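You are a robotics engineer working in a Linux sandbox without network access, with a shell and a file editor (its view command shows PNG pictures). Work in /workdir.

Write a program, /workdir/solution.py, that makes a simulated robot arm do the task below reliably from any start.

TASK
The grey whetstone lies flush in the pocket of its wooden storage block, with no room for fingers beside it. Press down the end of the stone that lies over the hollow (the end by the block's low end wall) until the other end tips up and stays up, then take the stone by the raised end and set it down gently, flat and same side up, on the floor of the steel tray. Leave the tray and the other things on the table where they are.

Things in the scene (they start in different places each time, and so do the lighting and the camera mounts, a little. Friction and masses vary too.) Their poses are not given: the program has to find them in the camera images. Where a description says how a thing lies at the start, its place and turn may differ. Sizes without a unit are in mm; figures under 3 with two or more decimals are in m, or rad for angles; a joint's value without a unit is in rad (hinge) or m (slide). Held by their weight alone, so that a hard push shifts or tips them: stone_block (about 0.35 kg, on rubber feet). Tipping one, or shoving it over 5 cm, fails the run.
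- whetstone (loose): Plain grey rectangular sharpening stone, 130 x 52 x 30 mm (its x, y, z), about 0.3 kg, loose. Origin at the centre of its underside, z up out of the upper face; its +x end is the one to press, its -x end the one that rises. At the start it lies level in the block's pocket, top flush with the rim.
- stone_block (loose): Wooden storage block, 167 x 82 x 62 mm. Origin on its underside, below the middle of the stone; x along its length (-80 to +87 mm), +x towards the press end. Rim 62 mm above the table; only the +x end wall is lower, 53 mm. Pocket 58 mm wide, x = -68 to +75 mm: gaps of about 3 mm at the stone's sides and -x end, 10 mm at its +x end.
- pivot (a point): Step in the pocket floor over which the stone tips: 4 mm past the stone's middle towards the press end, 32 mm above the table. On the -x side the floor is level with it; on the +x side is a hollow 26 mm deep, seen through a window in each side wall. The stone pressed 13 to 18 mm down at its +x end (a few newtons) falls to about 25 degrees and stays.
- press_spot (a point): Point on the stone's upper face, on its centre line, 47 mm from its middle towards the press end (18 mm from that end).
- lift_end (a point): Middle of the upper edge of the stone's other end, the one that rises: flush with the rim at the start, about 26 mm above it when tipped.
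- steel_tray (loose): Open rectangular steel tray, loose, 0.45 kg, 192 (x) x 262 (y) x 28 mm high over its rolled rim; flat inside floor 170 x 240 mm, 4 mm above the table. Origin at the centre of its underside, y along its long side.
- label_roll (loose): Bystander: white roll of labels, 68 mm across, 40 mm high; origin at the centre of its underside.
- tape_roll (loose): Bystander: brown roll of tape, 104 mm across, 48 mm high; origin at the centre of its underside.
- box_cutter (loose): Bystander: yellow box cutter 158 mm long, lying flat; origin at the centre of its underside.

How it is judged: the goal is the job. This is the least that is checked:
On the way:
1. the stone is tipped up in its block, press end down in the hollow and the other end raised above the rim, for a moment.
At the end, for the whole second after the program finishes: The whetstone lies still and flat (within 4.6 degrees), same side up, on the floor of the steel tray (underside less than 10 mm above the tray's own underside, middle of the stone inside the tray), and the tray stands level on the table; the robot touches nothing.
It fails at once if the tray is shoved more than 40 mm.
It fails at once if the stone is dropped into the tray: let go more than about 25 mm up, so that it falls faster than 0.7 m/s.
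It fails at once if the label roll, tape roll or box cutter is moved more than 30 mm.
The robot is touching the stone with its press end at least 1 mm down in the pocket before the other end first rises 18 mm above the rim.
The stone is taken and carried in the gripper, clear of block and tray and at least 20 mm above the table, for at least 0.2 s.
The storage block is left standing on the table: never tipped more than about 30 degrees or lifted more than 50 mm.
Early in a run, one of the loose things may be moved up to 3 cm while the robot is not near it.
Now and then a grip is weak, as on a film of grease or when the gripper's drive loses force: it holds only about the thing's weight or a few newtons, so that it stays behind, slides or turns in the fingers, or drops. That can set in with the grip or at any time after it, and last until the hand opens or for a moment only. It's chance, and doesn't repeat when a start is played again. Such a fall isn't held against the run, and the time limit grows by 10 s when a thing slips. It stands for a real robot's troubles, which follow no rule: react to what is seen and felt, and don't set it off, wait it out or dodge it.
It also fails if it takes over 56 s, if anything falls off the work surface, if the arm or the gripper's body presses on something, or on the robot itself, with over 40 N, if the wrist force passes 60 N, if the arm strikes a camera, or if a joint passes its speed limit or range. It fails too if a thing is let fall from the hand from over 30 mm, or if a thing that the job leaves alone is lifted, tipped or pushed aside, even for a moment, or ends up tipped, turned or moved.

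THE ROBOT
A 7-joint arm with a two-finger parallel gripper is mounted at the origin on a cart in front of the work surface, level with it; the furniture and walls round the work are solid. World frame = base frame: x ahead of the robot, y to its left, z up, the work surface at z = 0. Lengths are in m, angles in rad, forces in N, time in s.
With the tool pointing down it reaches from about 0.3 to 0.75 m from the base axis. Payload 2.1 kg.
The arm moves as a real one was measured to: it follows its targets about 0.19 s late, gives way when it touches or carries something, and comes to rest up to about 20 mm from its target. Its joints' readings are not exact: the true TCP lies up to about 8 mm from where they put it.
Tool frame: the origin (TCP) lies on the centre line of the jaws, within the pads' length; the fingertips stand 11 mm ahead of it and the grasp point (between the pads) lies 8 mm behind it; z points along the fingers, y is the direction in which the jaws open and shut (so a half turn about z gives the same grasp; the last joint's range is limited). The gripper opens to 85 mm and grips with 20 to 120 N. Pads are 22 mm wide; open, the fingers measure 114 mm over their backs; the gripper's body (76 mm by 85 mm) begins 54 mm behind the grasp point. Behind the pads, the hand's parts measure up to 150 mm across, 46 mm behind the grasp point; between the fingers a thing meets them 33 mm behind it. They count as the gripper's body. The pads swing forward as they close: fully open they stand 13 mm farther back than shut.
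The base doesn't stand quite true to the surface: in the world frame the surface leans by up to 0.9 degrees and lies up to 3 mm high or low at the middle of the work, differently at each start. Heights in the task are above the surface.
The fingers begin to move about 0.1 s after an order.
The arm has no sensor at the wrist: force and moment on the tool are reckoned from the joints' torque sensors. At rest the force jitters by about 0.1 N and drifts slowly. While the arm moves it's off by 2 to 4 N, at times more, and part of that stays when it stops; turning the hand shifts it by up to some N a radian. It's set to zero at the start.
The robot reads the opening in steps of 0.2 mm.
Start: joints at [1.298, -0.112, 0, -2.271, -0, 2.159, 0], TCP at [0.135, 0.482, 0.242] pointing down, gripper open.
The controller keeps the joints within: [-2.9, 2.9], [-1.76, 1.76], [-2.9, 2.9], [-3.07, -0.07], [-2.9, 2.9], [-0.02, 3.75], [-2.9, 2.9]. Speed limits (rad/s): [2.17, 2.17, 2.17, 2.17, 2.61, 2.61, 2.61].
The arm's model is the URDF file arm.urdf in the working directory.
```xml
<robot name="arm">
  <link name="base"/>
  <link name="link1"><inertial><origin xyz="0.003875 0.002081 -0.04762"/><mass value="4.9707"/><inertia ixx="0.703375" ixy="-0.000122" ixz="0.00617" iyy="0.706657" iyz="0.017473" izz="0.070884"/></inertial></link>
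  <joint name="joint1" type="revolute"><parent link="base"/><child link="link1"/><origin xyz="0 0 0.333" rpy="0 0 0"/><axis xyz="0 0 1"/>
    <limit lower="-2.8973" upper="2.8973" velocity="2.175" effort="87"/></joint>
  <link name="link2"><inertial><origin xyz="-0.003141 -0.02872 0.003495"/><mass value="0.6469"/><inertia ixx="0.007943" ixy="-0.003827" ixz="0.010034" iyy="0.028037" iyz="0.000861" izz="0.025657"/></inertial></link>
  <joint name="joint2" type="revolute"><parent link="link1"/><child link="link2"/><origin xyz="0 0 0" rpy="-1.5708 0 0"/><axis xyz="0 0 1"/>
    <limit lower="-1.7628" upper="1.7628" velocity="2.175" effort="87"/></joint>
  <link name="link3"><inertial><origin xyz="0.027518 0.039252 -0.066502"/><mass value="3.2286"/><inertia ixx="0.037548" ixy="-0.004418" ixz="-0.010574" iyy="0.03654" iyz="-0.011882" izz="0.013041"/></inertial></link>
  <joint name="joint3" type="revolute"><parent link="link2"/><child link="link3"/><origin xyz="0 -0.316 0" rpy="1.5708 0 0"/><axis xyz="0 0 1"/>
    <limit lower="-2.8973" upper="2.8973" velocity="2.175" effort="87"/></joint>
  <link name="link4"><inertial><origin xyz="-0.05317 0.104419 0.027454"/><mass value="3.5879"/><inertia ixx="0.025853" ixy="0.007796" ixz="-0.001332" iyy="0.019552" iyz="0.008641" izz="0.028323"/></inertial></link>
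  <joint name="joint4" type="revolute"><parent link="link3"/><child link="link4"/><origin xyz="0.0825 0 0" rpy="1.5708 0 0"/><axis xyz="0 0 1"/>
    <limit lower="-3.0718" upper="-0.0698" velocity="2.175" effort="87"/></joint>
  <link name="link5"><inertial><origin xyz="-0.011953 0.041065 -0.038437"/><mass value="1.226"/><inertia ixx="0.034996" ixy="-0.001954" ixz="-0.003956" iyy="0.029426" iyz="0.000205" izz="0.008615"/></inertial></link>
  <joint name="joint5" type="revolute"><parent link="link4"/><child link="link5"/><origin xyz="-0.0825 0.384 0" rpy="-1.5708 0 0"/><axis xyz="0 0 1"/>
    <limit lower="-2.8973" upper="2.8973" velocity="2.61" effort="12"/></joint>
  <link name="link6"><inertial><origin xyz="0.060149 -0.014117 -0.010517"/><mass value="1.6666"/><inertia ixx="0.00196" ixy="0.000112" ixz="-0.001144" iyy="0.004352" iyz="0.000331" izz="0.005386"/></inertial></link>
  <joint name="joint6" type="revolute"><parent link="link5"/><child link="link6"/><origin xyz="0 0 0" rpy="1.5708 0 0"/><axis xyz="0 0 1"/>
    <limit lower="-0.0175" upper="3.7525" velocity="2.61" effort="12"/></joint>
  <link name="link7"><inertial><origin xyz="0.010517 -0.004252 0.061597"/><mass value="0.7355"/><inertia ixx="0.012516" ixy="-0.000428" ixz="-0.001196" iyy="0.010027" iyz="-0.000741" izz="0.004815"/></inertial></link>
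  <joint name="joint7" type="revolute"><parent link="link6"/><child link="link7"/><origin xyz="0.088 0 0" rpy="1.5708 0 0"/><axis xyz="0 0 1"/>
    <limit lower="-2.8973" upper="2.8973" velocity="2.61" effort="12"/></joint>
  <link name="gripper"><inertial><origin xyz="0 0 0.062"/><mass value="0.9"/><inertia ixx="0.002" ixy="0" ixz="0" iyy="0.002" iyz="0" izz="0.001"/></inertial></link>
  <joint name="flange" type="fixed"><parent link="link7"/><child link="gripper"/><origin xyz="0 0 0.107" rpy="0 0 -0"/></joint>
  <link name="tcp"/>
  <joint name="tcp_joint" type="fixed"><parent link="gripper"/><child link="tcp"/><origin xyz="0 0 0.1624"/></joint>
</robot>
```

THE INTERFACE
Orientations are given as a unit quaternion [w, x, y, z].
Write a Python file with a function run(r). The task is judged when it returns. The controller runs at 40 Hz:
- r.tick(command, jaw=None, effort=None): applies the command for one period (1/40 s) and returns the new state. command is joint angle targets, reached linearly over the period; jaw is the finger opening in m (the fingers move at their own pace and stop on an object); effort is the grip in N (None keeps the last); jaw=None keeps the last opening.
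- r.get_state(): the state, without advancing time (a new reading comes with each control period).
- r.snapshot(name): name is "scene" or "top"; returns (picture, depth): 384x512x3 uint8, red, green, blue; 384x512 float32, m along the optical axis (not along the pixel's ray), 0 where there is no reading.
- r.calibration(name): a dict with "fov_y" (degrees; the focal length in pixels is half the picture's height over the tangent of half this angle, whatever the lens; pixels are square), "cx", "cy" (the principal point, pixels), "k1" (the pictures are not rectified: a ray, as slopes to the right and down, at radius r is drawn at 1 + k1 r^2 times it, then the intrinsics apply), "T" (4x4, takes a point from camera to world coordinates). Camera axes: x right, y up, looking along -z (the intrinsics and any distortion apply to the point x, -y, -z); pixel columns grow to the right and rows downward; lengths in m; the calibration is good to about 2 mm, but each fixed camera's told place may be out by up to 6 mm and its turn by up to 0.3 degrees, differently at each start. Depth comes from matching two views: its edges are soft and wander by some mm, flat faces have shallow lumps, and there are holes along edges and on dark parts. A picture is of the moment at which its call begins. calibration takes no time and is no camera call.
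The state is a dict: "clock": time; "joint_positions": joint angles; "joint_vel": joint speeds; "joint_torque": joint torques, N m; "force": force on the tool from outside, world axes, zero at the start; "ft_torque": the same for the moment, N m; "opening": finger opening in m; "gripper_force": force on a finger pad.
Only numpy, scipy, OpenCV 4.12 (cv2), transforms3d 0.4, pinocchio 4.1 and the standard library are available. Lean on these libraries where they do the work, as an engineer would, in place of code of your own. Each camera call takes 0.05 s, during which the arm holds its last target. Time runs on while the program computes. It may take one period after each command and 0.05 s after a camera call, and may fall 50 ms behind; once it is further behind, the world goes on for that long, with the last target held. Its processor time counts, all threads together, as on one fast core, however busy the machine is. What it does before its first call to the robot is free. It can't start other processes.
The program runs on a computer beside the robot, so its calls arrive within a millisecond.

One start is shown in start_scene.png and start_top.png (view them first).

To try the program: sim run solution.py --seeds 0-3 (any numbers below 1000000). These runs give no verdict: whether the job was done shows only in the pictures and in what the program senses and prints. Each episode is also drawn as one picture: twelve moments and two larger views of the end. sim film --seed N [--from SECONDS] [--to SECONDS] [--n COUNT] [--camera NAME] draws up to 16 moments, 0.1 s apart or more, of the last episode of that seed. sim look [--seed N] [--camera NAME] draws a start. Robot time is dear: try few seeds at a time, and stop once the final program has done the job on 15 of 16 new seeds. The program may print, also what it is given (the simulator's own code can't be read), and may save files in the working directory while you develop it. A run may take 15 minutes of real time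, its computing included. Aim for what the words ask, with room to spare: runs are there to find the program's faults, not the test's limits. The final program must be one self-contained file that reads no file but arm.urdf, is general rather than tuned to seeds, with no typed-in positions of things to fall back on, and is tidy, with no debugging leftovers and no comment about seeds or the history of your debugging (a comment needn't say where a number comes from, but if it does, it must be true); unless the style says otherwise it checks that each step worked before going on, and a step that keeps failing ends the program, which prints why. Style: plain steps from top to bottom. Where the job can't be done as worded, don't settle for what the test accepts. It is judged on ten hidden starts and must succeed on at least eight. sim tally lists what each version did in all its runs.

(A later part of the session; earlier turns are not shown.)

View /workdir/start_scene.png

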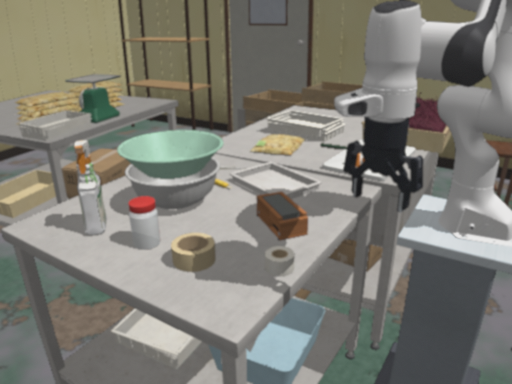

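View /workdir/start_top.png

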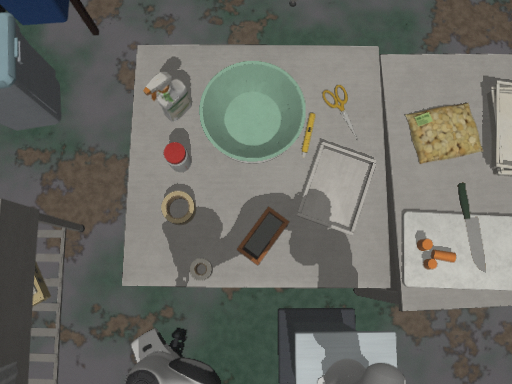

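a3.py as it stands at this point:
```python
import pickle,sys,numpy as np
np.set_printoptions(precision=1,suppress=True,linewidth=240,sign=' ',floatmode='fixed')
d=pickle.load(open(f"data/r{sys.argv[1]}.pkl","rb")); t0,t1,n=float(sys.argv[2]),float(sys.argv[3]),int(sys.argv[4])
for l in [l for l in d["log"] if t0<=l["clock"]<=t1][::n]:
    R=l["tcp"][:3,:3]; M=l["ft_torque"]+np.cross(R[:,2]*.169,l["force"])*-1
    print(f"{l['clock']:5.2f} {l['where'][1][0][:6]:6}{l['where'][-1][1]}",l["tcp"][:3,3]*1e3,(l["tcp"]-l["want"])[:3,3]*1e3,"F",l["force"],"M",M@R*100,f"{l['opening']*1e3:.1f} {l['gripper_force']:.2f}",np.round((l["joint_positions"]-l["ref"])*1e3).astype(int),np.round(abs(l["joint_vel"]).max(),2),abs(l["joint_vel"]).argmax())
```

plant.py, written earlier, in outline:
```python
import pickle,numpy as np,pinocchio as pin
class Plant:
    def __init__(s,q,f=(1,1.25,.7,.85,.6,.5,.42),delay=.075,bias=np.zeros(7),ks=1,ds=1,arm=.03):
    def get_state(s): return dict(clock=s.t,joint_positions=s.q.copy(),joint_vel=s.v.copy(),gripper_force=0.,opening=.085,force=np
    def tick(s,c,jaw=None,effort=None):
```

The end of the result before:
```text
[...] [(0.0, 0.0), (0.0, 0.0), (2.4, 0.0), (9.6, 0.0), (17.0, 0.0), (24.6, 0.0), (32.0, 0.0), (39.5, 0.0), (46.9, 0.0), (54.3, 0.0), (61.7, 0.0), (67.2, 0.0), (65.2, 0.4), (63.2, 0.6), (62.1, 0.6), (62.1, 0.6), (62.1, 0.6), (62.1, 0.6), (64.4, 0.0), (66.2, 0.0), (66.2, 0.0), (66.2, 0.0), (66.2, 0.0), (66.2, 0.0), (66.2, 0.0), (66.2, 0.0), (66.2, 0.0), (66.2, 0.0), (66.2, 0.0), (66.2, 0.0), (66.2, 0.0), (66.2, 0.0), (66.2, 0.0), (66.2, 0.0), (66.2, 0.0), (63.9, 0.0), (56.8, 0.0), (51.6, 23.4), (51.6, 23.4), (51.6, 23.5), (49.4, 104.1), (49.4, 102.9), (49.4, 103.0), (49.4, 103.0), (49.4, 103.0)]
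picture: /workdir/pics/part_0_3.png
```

View /workdir/pics/part_0_3.png

```bash
cd /workdir; python3 a3.py 7 16.2 21 2 | cut -c1-120; cat > a4.py <<'E'
import pickle,sys,numpy as np,itertools
from plant import *
np.set_printoptions(precision=2,suppress=True,linewidth=200)
L=pickle.load(open(f"data/r{sys.argv[1]}.pkl","rb"))["log"]
for k,g in itertools.groupby(L,lambda l:tuple(l["where"][1:-2])):
    g=list(g); q=g[-1]["joint_positions"]
    print(f"{g[0]['clock']:.2f} {len(g)/40:.2f}",[w[0] for w in k],q,np.linalg.svd(pin.computeFrameJacobian(m,D,q,TCP,pin.LOCAL_WORLD_ALIGNED))[1][-1].round(3))
E
python3 a4.py 7
```

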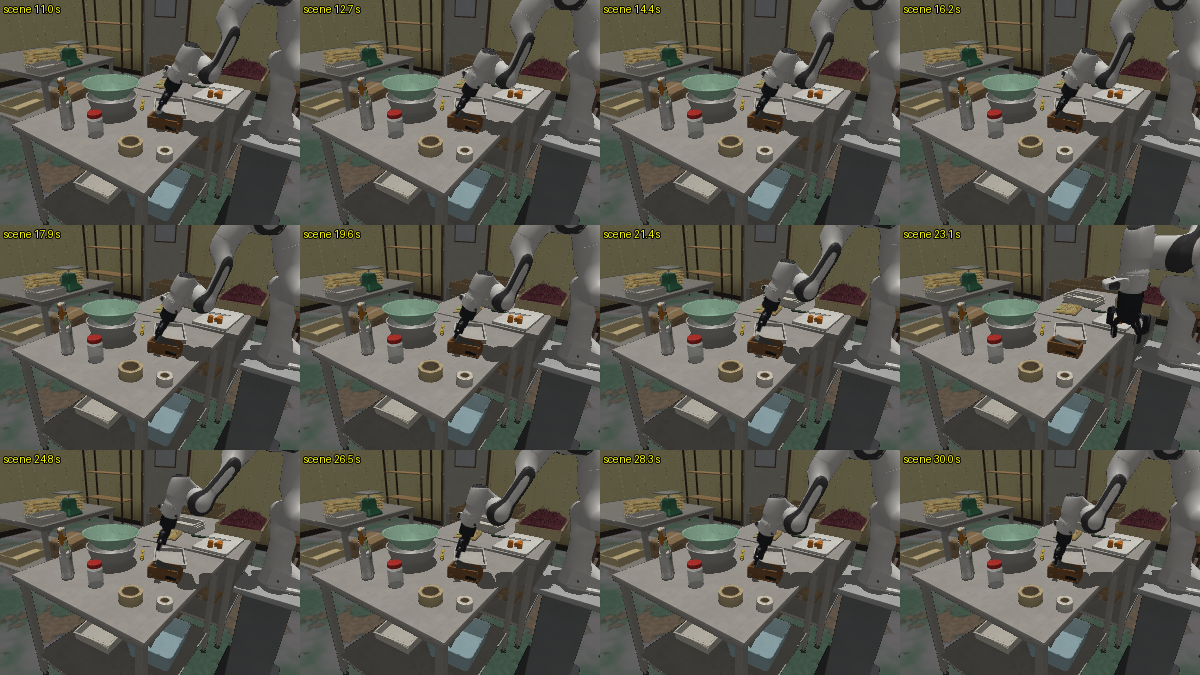

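```text
16.20 rest  682 [ 514.0  265.6   77.3] [-0.2 -0.3  0.4] F [-0.2 -1.6 -1.1] M [ 32.1 -76.8  13.8] 51.6 23.78 [-1 -2  1 -1
16.25 rest  682 [ 514.1  265.7   77.3] [-0.2 -0.2  0.4] F [-0.8 -1.9 -1.0] M [ 34.0 -88.3  14.0] 51.6 23.71 [-1 -2  1 -1
16.30 rest  682 [ 514.1  265.7   77.3] [-0.2 -0.2  0.4] F [-0.7 -1.9 -0.9] M [ 35.4 -87.9  14.0] 51.6 23.70 [-1 -2  1 -1
16.35 rest  682 [ 514.2  265.8   77.5] [-0.0 -0.1  0.6] F [-3.1 -2.7  1.7] M [  19.9 -130.2   11.5] 49.2 104.28 [-1 -2  
16.40 rest  682 [ 514.3  265.9   77.6] [ 0.1  0.1  0.7] F [-0.9 -0.9 -0.3] M [ 34.8 -67.2  29.5] 49.2 102.71 [-1 -2  1 -
16.45 rest  682 [ 514.5  266.2   77.8] [ 0.2  0.3  0.9] F [-1.5 -1.6 -0.2] M [ 38.3 -71.2  19.9] 49.2 102.86 [-1 -2  1  
16.50 rest  682 [ 514.5  266.2   77.8] [ 0.2  0.3  0.9] F [-0.8 -0.8 -0.9] M [ 44.7 -66.1  33.0] 49.4 93.89 [-1 -2  1  0
16.55 rest  682 [ 514.5  266.1   77.9] [ 0.3  0.3  1.0] F [-0.3 -0.8 -0.9] M [ 43.7 -63.5  27.1] 50.3 64.85 [-1 -2  1  0
16.60 follow682 [ 514.5  266.2   77.8] [ 0.2  0.3  0.9] F [-0.7 -0.6 -1.4] M [ 39.5 -60.2  26.8] 50.3 61.58 [-1 -2  1  0
16.65 follow682 [ 514.5  266.1   77.8] [ 0.2  0.3  0.9] F [-0.6 -0.7 -1.1] M [ 42.1 -63.1  27.0] 50.3 61.26 [-1 -2  1  0
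16.70 follow682 [ 514.6  266.2   77.9] [ 0.4  0.3  1.0] F [-1.5 -1.3 -1.5] M [ 38.0 -78.2  24.3] 50.3 61.18 [-1 -2  1  0
16.75 follow682 [ 514.6  266.2   77.9] [ 0.4  0.4  1.0] F [-1.7 -1.8 -1.8] M [ 37.1 -76.8  23.7] 50.3 61.15 [ 0 -2  0  0
16.80 follow682 [ 514.7  266.4   78.0] [ 0.4  0.6  1.1] F [-1.7 -2.3 -2.2] M [ 30.8 -75.8  18.1] 50.3 61.10 [ 3 -2 -3  0
16.85 follow682 [ 514.8  266.5   78.1] [ 0.5  0.6  1.1] F [-2.2 -2.8 -2.0] M [ 23.8 -74.0  10.3] 50.3 61.11 [ 7 -1 -7  1
16.90 follow682 [ 515.0  266.4   77.9] [ 0.5  0.6  0.9] F [-2.3 -2.5 -1.4] M [ 18.5 -76.7   6.6] 50.3 61.12 [ 11   0 -12
16.95 follow682 [ 515.4  266.4   77.7] [ 0.6  0.5  0.5] F [-2.5 -2.2 -1.5] M [ 11.5 -72.4   6.5] 50.3 61.12 [ 15   1 -15
17.00 follow682 [ 515.7  266.4   77.6] [ 0.7  0.5  0.1] F [-1.7 -2.0 -1.6] M [ 11.6 -75.3   6.6] 50.3 60.93 [ 17   2 -17
17.05 rest  682 [ 516.1  266.6   77.5] [ 0.2  0.1 -0.0] F [-1.5 -1.9 -1.9] M [  7.0 -76.6   5.2] 50.3 60.68 [-13   0  14
17.10 rest  682 [ 516.4  266.5   77.5] [ 0.5  0.0 -0.0] F [-0.9 -2.2 -1.6] M [ 13.1 -83.7   7.3] 50.3 60.28 [-38  -1  43
17.15 rest  682 [ 517.3  266.2   78.0] [ 1.4 -0.3  0.5] F [-0.3 -0.6 -0.8] M [ 28.1 -96.3   9.6] 50.3 59.76 [-46  -2  50
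17.20 rest  682 [ 517.6  265.4   78.0] [ 1.8 -1.1  0.5] F [-0.3  0.4 -1.4] M [ 28.3 -95.3  16.4] 50.3 59.76 [-38  -1  41
17.25 rest  682 [ 517.5  265.4   78.1] [ 1.6 -1.1  0.5] F [ 0.2 -0.6 -0.7] M [ 11.4 -84.8   5.9] 50.3 59.73 [-31  -2  34
17.30 rest  682 [ 517.4  265.5   78.1] [ 1.5 -1.0  0.6] F [ 0.3 -0.9 -0.7] M [ 14.8 -87.1   8.0] 50.3 59.72 [-25  -2  29
17.55 follow682 [ 517.4  265.7   78.3] [ 1.5 -0.8  0.7] F [-0.5 -0.7 -1.1] M [ 16.3 -88.6   8.6] 50.3 59.68 [-17  -2  21
17.60 follow682 [ 517.4  265.6   78.2] [ 1.5 -0.9  0.7] F [-0.4 -0.5 -1.0] M [ 14.4 -92.5   8.9] 50.3 59.68 [-17  -2  21
17.65 follow682 [ 517.4  265.7   78.4] [ 1.5 -0.8  0.8] F [-0.6 -1.1 -1.6] M [  14.1 -103.7    1.6] 50.3 59.64 [-14  -1 
17.70 follow682 [ 517.3  265.6   78.4] [ 1.4 -0.9  0.9] F [-0.5 -1.1 -0.8] M [  2.5 -94.7  -2.2] 50.3 59.70 [ -7  -2   8
17.75 follow682 [ 517.1  265.6   78.4] [ 1.2 -0.9  1.1] F [-0.4 -1.2 -0.3] M [  3.7 -92.4  -1.7] 50.3 59.72 [ -2  -2   3
17.80 follow682 [ 517.2  265.6   78.3] [ 1.2 -0.9  1.4] F [-0.1 -1.0  0.4] M [  6.6 -88.2  -0.1] 50.3 59.76 [ 4 -2 -5  4
17.85 follow682 [ 517.1  265.6   78.1] [ 1.2 -0.8  1.9] F [ 0.1 -0.8  0.1] M [ -6.6 -95.2  -2.2] 50.3 59.74 [ 10  -3 -11
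17.90 follow682 [ 517.1  265.8   77.7] [ 1.1 -0.7  2.4] F [ 0.4 -1.4  0.5] M [  4.1 -90.4   0.0] 50.3 59.69 [ 12  -5 -14
17.95 follow682 [ 516.9  265.9   77.2] [ 1.0 -0.5  2.9] F [ 0.7 -1.0  0.9] M [ -2.2 -84.4   0.2] 50.3 59.66 [ 12  -6 -13
18.00 follow682 [ 517.2  266.0   76.9] [ 1.2 -0.4  3.6] F [ 0.8 -1.2  1.1] M [ -0.8 -86.2   1.2] 50.3 59.65 [ 10  -7 -11
18.05 follow682 [ 517.6  266.0   76.5] [ 1.5 -0.4  4.2] F [ 0.4 -1.7  0.9] M [ 12.5 -73.7   6.0] 50.3 59.60 [  7  -8  -8
18.10 follow682 [ 517.9  266.1   76.1] [ 1.9 -0.3  4.8] F [ 0.7 -1.6  1.4] M [ 10.1 -76.8   4.8] 50.3 59.56 [  5  -9  -6
18.15 follow682 [ 518.2  266.3   75.4] [ 2.2 -0.1  5.1] F [ 1.7 -2.3  2.2] M [ 10.7 -79.4   4.6] 50.3 59.64 [  3 -10  -4
18.20 follow682 [ 518.5  266.4   74.6] [ 2.5  0.1  5.3] F [ 2.1 -2.9  2.1] M [ 19.4 -81.2   8.4] 50.3 59.81 [  1 -10  -2
18.25 follow682 [ 518.8  266.6   73.7] [ 2.7  0.2  5.4] F [ 2.1 -3.0  2.3] M [ 22.0 -77.4   9.8] 50.3 60.05 [-1 -9  0  3
18.30 follow682 [ 519.0  266.6   72.5] [ 2.9  0.3  5.2] F [ 2.8 -2.6  2.9] M [ 16.3 -81.6   8.4] 50.3 61.14 [-2 -9  1  3
18.35 rest  682 [ 519.4  266.9   72.1] [ 0.2  0.2 -0.0] F [ 0.7 -3.7  7.6] M [ 19.1 -96.4   8.2] 50.3 64.58 [ 0  1  0  0
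18.40 rest  682 [ 519.5  267.1   72.2] [ 0.4  0.3  0.0] F [ 0.6 -4.2  6.7] M [ 21.1 -94.4   7.4] 50.3 64.01 [ 0  1 -1  0
18.45 rest  682 [ 519.6  267.1   72.2] [ 0.4  0.3  0.1] F [ 0.6 -4.1  5.9] M [ 19.8 -98.1   9.0] 50.3 63.77 [ 0  1 -1  0
18.50 rest  682 [ 519.6  267.1   72.2] [ 0.4  0.3  0.1] F [ 0.5 -4.1  6.0] M [ 21.7 -95.4   8.1] 50.3 63.78 [ 0  1 -1  0
18.55 rest  682 [ 519.5  267.1   72.1] [ 0.4  0.3  0.0] F [ 2.3 -2.3  0.8] M [ 36.9 -94.3  12.9] 52.9 0.34 [ 0  1 -1  0 
18.60 rest  682 [ 519.4  267.0   71.8] [ 0.3  0.2 -0.3] F [ 1.8 -2.7  0.2] M [ 29.8 -96.3  11.8] 59.7 0.00 [ 0  2 -1  0 
18.65 rest  682 [ 519.2  266.8   71.2] [ 0.1  0.1 -0.9] F [ 2.1 -2.0 -0.3] M [ 28.0 -98.8  10.4] 67.0 0.00 [ 0  3 -1  0 
18.70 rest  682 [ 519.0  266.7   70.7] [-0.2 -0.0 -1.4] F [ 1.4 -1.7 -0.1] M [ 20.2 -91.0   8.7] 73.7 0.00 [ 0  3 -1  0 
18.75 rest  682 [ 518.9  266.7   70.4] [-0.3 -0.1 -1.7] F [ 1.6 -1.9 -0.4] M [ 23.3 -93.0   8.2] 74.9 0.00 [ 0  4 -1  0 
18.80 rest  682 [ 518.8  266.6   70.2] [-0.4 -0.2 -1.9] F [ 1.6 -1.4 -0.4] M [ 19.4 -94.7   8.8] 74.9 0.00 [ 0  4 -1  0 
18.85 rest  682 [ 518.7  266.6   70.0] [-0.4 -0.2 -2.1] F [ 1.9 -1.7 -0.4] M [ 22.1 -95.7   8.7] 74.9 0.00 [ 0  5 -1  0 
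18.90 follow682 [ 518.7  266.5   70.0] [-0.4 -0.2 -2.1] F [ 1.8 -1.5 -0.2] M [ 22.1 -97.2   7.6] 74.9 0.00 [ 0  5 -1  0 
18.95 follow682 [ 518.7  266.5   70.0] [-0.4 -0.2 -2.1] F [ 1.6 -1.5 -0.4] M [ 20.0 -92.7   6.4] 74.9 0.00 [ 0  5 -1  0 
19.00 follow682 [ 518.7  266.5   70.0] [-0.4 -0.2 -2.1] F [ 1.9 -1.7 -0.4] M [ 21.0 -97.7   9.1] 74.9 0.00 [ 0  5 -1  0 
19.05 follow682 [ 518.7  266.5   70.0] [-0.4 -0.2 -2.1] F [ 1.7 -1.6 -0.4] M [ 20.6 -93.7   7.5] 74.9 0.00 [ 1  5 -2  0 
19.10 follow682 [ 518.6  266.7   69.9] [-0.5 -0.1 -2.3] F [ 1.8 -1.6 -0.4] M [ 20.4 -96.0   5.2] 74.9 0.00 [ 3  5 -3  0 
19.15 follow682 [ 518.4  267.1   69.9] [-0.6  0.3 -2.6] F [ 1.2 -1.6 -0.5] M [ 20.8 -86.5   8.7] 74.9 0.00 [ 5  7 -6  0 
19.20 follow682 [ 518.1  267.4   69.8] [-0.8  0.8 -3.3] F [ 1.3 -2.1 -1.0] M [ 25.2 -86.3   8.7] 74.9 0.00 [ 8  8 -9  0 
19.25 follow682 [ 517.6  267.7   69.8] [-1.1  1.1 -4.1] F [ 0.7 -2.1 -0.2] M [ 23.6 -81.6   9.6] 74.9 0.00 [ 10  10 -10 
19.30 follow682 [ 517.2  267.9   70.3] [-1.2  1.3 -4.8] F [ 0.9 -2.0 -0.2] M [ 20.9 -82.4   9.4] 74.9 0.00 [ 10  12 -10 
19.35 follow682 [ 517.0  268.0   71.4] [-1.0  1.5 -5.2] F [ 0.4 -2.2 -0.1] M [ 23.4 -77.4   9.7] 74.9 0.00 [ 7 14 -7  2 
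19.40 follow682 [ 517.2  268.0   73.1] [-0.4  1.6 -5.1] F [ 0.2 -3.0 -0.7] M [ 31.9 -72.6  13.7] 74.9 0.00 [ 4 14 -3  4 
19.45 follow682 [ 517.6  267.9   75.4] [ 0.5  1.6 -4.6] F [ 0.2 -2.1 -0.7] M [ 22.9 -71.8   9.6] 74.9 0.00 [ 1 15 -1  6 
19.50 follow682 [ 518.0  267.7   78.0] [ 1.4  1.5 -3.9] F [ 0.5 -2.9 -1.9] M [ 32.8 -73.9  12.8] 74.9 0.00 [ 1 14 -1  8 
19.55 follow682 [ 518.1  267.4   80.6] [ 2.0  1.3 -3.1] F [ 0.7 -2.8 -1.4] M [ 29.4 -77.4  13.8] 74.9 0.00 [ 1 13 -2  8 
19.60 follow682 [ 517.9  267.1   83.2] [ 2.3  1.1 -2.5] F [-0.0 -3.2 -1.9] M [ 34.1 -68.4  15.6] 74.9 0.00 [ 1 12 -2  8 
19.65 follow682 [ 517.3  266.8   85.5] [ 2.2  1.0 -2.0] F [ 0.9 -2.9 -1.2] M [ 31.4 -81.4  14.0] 74.9 0.00 [ 1 10 -2  8 
19.70 follow682 [ 516.5  266.6   87.8] [ 1.9  0.9 -1.6] F [ 1.1 -1.6 -0.7] M [ 18.5 -85.5   9.3] 74.9 0.00 [ 1  8 -2  6 
19.75 follow682 [ 515.5  266.5   89.8] [ 1.4  0.9 -1.4] F [ 0.6 -2.0 -0.6] M [ 21.4 -78.9  10.0] 74.9 0.00 [ 1  7 -2  5 
19.80 follow682 [ 514.6  266.4   91.8] [ 1.0  0.9 -1.3] F [ 0.4 -1.7 -1.6] M [ 20.0 -77.0   9.7] 74.9 0.00 [ 1  6 -2  4 
19.85 follow682 [ 513.7  266.3   93.7] [ 0.6  0.8 -1.3] F [ 0.9 -1.7 -1.0] M [ 21.8 -83.1   6.8] 74.9 0.00 [ 1  5 -1  3 
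19.90 follow682 [ 512.9  266.1   95.6] [ 0.3  0.8 -1.2] F [ 1.6 -1.1 -0.2] M [ 12.7 -90.1   6.4] 74.9 0.00 [ 1  5 -1  2 
19.95 follow682 [ 512.3  265.9   97.5] [ 0.1  0.7 -1.2] F [ 0.6 -0.0 -0.6] M [  1.1 -81.5   0.7] 74.9 0.00 [ 1  4 -1  2 
20.00 follow682 [ 511.7  265.7   99.4] [ 0.1  0.6 -1.2] F [ 0.6  0.0  0.1] M [ -1.9 -83.3   3.1] 74.9 0.00 [ 1  4 -1  1 
20.05 follow682 [ 511.3  265.4  101.3] [ 0.1  0.5 -1.2] F [-0.1 -0.7 -0.4] M [  8.0 -73.3   3.8] 74.9 0.00 [ 1  4 -1  1 
20.10 follow682 [ 510.9  265.3  103.3] [ 0.2  0.4 -1.1] F [ 0.0 -1.6 -1.8] M [ 19.4 -71.2   6.4] 74.9 0.00 [ 1  3 -1  1 
20.15 follow682 [ 510.4  265.1  105.2] [ 0.2  0.3 -1.0] F [-0.4 -1.9 -1.5] M [ 19.6 -64.6   9.3] 74.9 0.00 [ 1  3 -1  1 
20.20 follow682 [ 510.0  264.9  107.1] [ 0.3  0.3 -1.0] F [-0.5 -2.3 -0.8] M [ 22.3 -63.7  11.2] 74.9 0.00 [ 0  3 -1  1 
20.25 follow682 [ 509.5  264.7  109.0] [ 0.3  0.2 -0.9] F [-1.1 -2.8 -1.4] M [ 27.5 -54.4  12.9] 74.9 0.00 [ 0  3 -1  1 
20.30 follow682 [ 509.0  264.6  111.0] [ 0.3  0.2 -0.8] F [-1.5 -1.8 -1.7] M [ 16.3 -55.3   9.3] 74.9 0.00 [ 0  3  0  1 
20.35 follow682 [ 508.5  264.5  112.9] [ 0.2  0.2 -0.7] F [-2.3 -1.4 -1.6] M [  8.1 -42.7   7.3] 74.9 0.00 [ 0  2  0  1 
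20.40 follow682 [ 508.0  264.4  114.9] [ 0.2  0.2 -0.6] F [-1.2 -1.3 -1.8] M [ 10.5 -57.4   7.3] 74.9 0.00 [ 0  2  0  1 
20.45 follow682 [ 507.4  264.3  116.8] [ 0.1  0.2 -0.5] F [-1.1 -1.3 -2.7] M [ 14.4 -56.7   6.7] 74.9 0.00 [ 0  2  0  1 
20.50 follow682 [ 506.8  264.2  118.7] [ 0.1  0.2 -0.5] F [-0.3 -1.3 -2.9] M [ 14.1 -67.8   8.9] 74.9 0.00 [ 0  2  0  0 
20.55 follow682 [ 506.3  264.1  120.7] [ 0.0  0.2 -0.5] F [-0.1 -1.8 -2.1] M [ 19.9 -69.6   9.3] 74.9 0.00 [ 0  1  0  0 
20.60 follow682 [ 505.8  263.9  122.5] [ 0.0  0.2 -0.5] F [ 0.3 -2.0 -2.2] M [ 21.9 -72.8   9.1] 74.9 0.00 [ 0  1  0  0 
20.65 follow682 [ 505.3  263.8  124.2] [-0.0  0.2 -0.5] F [ 0.1 -1.9 -1.9] M [ 19.1 -70.1  10.3] 74.9 0.00 [ 0  1  0  0 
20.70 follow682 [ 504.9  263.7  125.8] [-0.0  0.1 -0.5] F [-0.5 -1.9 -1.3] M [ 19.8 -65.1   7.6] 74.9 0.00 [ 0  1  0  0 
20.75 follow682 [ 504.5  263.5  127.1] [-0.1  0.1 -0.5] F [-0.7 -2.3 -0.9] M [ 20.4 -61.2  11.0] 74.9 0.00 [ 0  1  0  0 
20.80 follow682 [ 504.3  263.4  128.1] [-0.1  0.0 -0.5] F [-0.5 -2.0 -1.6] M [ 19.8 -64.8  11.8] 74.9 0.00 [ 0  1  0  0 
20.85 follow682 [ 504.1  263.4  128.9] [ 0.0  0.1 -0.4] F [-0.5 -2.3 -1.8] M [ 22.5 -65.1   9.9] 74.9 0.00 [ 0  1  0  0 
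20.90 follow682 [ 504.1  263.5  129.4] [ 0.1  0.1 -0.4] F [ 0.0 -2.2 -2.0] M [ 24.2 -68.4  10.2] 74.9 0.00 [ 0  1  0  1 
20.95 follow682 [ 504.2  263.5  129.6] [ 0.2  0.2 -0.3] F [ 0.3 -2.0 -1.6] M [ 21.8 -74.1  10.1] 74.9 0.00 [ 1  1 -1  1 
21.00 follow682 [ 504.2  263.5  129.6] [ 0.2  0.1 -0.4] F [ 0.1 -1.9 -2.0] M [ 19.0 -70.9   9.5] 74.9 0.00 [ 1  2 -1  1 
0.45 1.88 ['follow', 'swing_to', 'hover_over_block', 'tip_stone'] [ 0.52  0.08 -0.   -2.37  0.02  2.43  0.31] 0.218
2.42 0.88 ['follow', 'move', 'press', 'tip_stone'] [ 0.52  0.17 -0.   -2.37  0.03  2.53  0.31] 0.219
3.30 0.12 ['settle', 'press', 'tip_stone'] [ 0.52  0.17 -0.   -2.37  0.02  2.53  0.31] 0.219
3.42 1.05 ['follow', 'move', 'press', 'tip_stone'] [ 0.52  0.21  0.   -2.37  0.03  2.56  0.31] 0.219
4.47 1.77 ['follow', 'move', 'press', 'tip_stone'] [ 0.52  0.23  0.   -2.4   0.03  2.61  0.32] 0.221
6.25 1.30 ['follow', 'move', 'tip_stone'] [ 0.51  0.1   0.01 -2.36  0.05  2.41  0.3 ] 0.217
7.65 2.30 ['follow', 'move', 'reach_round', 'grip_stone'] [ 0.63  0.14 -0.2  -2.49 -0.63  3.02  0.88] 0.087
9.95 2.58 ['follow', 'move', 'reach_round', 'grip_stone'] [ 0.67  0.29 -0.25 -2.41 -0.67  3.1   0.92] 0.086
12.53 0.12 ['settle', 'reach_round', 'grip_stone'] [ 0.67  0.29 -0.25 -2.41 -0.67  3.1   0.92] 0.086
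12.65 0.20 ['rest', 'centre_fingers', 'grip_stone'] [ 0.67  0.29 -0.25 -2.41 -0.67  3.1   0.92] 0.086
12.85 0.57 ['rest', 'set_jaw', 'centre_fingers', 'grip_stone'] [ 0.67  0.29 -0.25 -2.41 -0.67  3.1   0.92] 0.086
13.43 0.20 ['rest', 'centre_fingers', 'grip_stone'] [ 0.67  0.29 -0.25 -2.41 -0.67  3.1   0.92] 0.086
13.62 2.25 ['follow', 'move', 'centre_fingers', 'grip_stone'] [ 0.68  0.3  -0.25 -2.41 -0.67  3.09  0.93] 0.088
15.88 0.12 ['settle', 'centre_fingers', 'grip_stone'] [ 0.68  0.3  -0.25 -2.41 -0.67  3.09  0.93] 0.088
16.00 0.35 ['rest', 'set_jaw', 'grip_stone'] [ 0.68  0.3  -0.25 -2.41 -0.67  3.09  0.93] 0.088
16.35 0.25 ['rest', 'set_jaw', 'grip_stone'] [ 0.68  0.3  -0.25 -2.41 -0.67  3.09  0.93] 0.088
16.60 0.45 ['follow', 'move', 'carry'] [ 0.62  0.29 -0.18 -2.39 -0.61  3.06  0.88] 0.097
17.05 0.30 ['rest', 'carry'] [ 0.59  0.29 -0.15 -2.39 -0.59  3.03  0.85] 0.103
17.55 0.80 ['follow', 'move', 'lower', 'lay_down'] [ 0.58  0.31 -0.14 -2.38 -0.58  3.05  0.85] 0.102
18.35 0.10 ['rest', 'let_go'] [ 0.58  0.31 -0.14 -2.38 -0.58  3.06  0.85] 0.102
18.45 0.45 ['rest', 'set_jaw', 'let_go'] [ 0.58  0.32 -0.14 -2.38 -0.58  3.06  0.85] 0.102
18.90 2.12 ['follow', 'move', 'let_go'] [ 0.44  0.13  0.04 -2.44 -0.37  2.9   0.65] 0.129
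21.02 1.93 ['follow', 'go_home', 'let_go'] [ 1.3  -0.11 -0.   -2.27 -0.    2.16  0.  ] 0.211
23.15 1.95 ['follow', 'swing_to'] [ 0.5   0.09  0.01 -2.35 -0.16  2.68  0.45] 0.212
25.10 1.30 ['follow', 'move', 'reach_round', 'grip_stone'] [ 0.5   0.18 -0.   -2.36 -0.2   2.77  0.49] 0.19
26.40 1.40 ['follow', 'move', 'reach_round', 'grip_stone'] [ 0.51  0.3  -0.03 -2.32 -0.22  2.86  0.51] 0.178
27.80 0.12 ['settle', 'reach_round', 'grip_stone'] [ 0.51  0.3  -0.03 -2.32 -0.22  2.86  0.51] 0.178
27.93 0.20 ['rest', 'centre_fingers', 'grip_stone'] [ 0.51  0.3  -0.03 -2.32 -0.22  2.86  0.51] 0.178
28.12 0.85 ['rest', 'set_jaw', 'centre_fingers', 'grip_stone'] [ 0.51  0.3  -0.03 -2.32 -0.22  2.86  0.51] 0.178
28.98 0.35 ['rest', 'set_jaw', 'grip_stone'] [ 0.51  0.3  -0.03 -2.32 -0.22  2.86  0.51] 0.178
29.32 0.25 ['rest', 'set_jaw', 'grip_stone'] [ 0.51  0.3  -0.03 -2.32 -0.22  2.86  0.51] 0.178
29.57 3.60 ['follow', 'move', 'carry'] [ 0.22  0.34 -0.23 -2.05  0.13  2.37  0.97] 0.19
33.58 1.23 ['follow', 'move', 'lower', 'lay_down'] [ 0.2   0.47 -0.2  -2.02  0.17  2.44  0.94] 0.19
34.80 0.15 ['rest', 'lay_down'] [ 0.2   0.47 -0.2  -2.02  0.17  2.44  0.94] 0.19
34.95 1.35 ['follow', 'move', 'lower', 'lay_down'] [ 0.19  0.52 -0.19 -1.99  0.19  2.42  0.93] 0.187
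36.30 0.10 ['rest', 'let_go'] [ 0.19  0.52 -0.19 -1.99  0.19  2.42  0.93] 0.187
36.40 0.45 ['rest', 'set_jaw', 'let_go'] [ 0.19  0.52 -0.19 -1.99  0.19  2.42  0.93] 0.187
36.85 1.50 ['follow', 'move', 'let_go'] [ 0.2   0.38 -0.22 -1.92  0.14  2.18  0.96] 0.178
38.35 2.45 ['follow', 'go_home', 'let_go'] [ 1.3  -0.11 -0.   -2.27  0.    2.16  0.  ] 0.211
```

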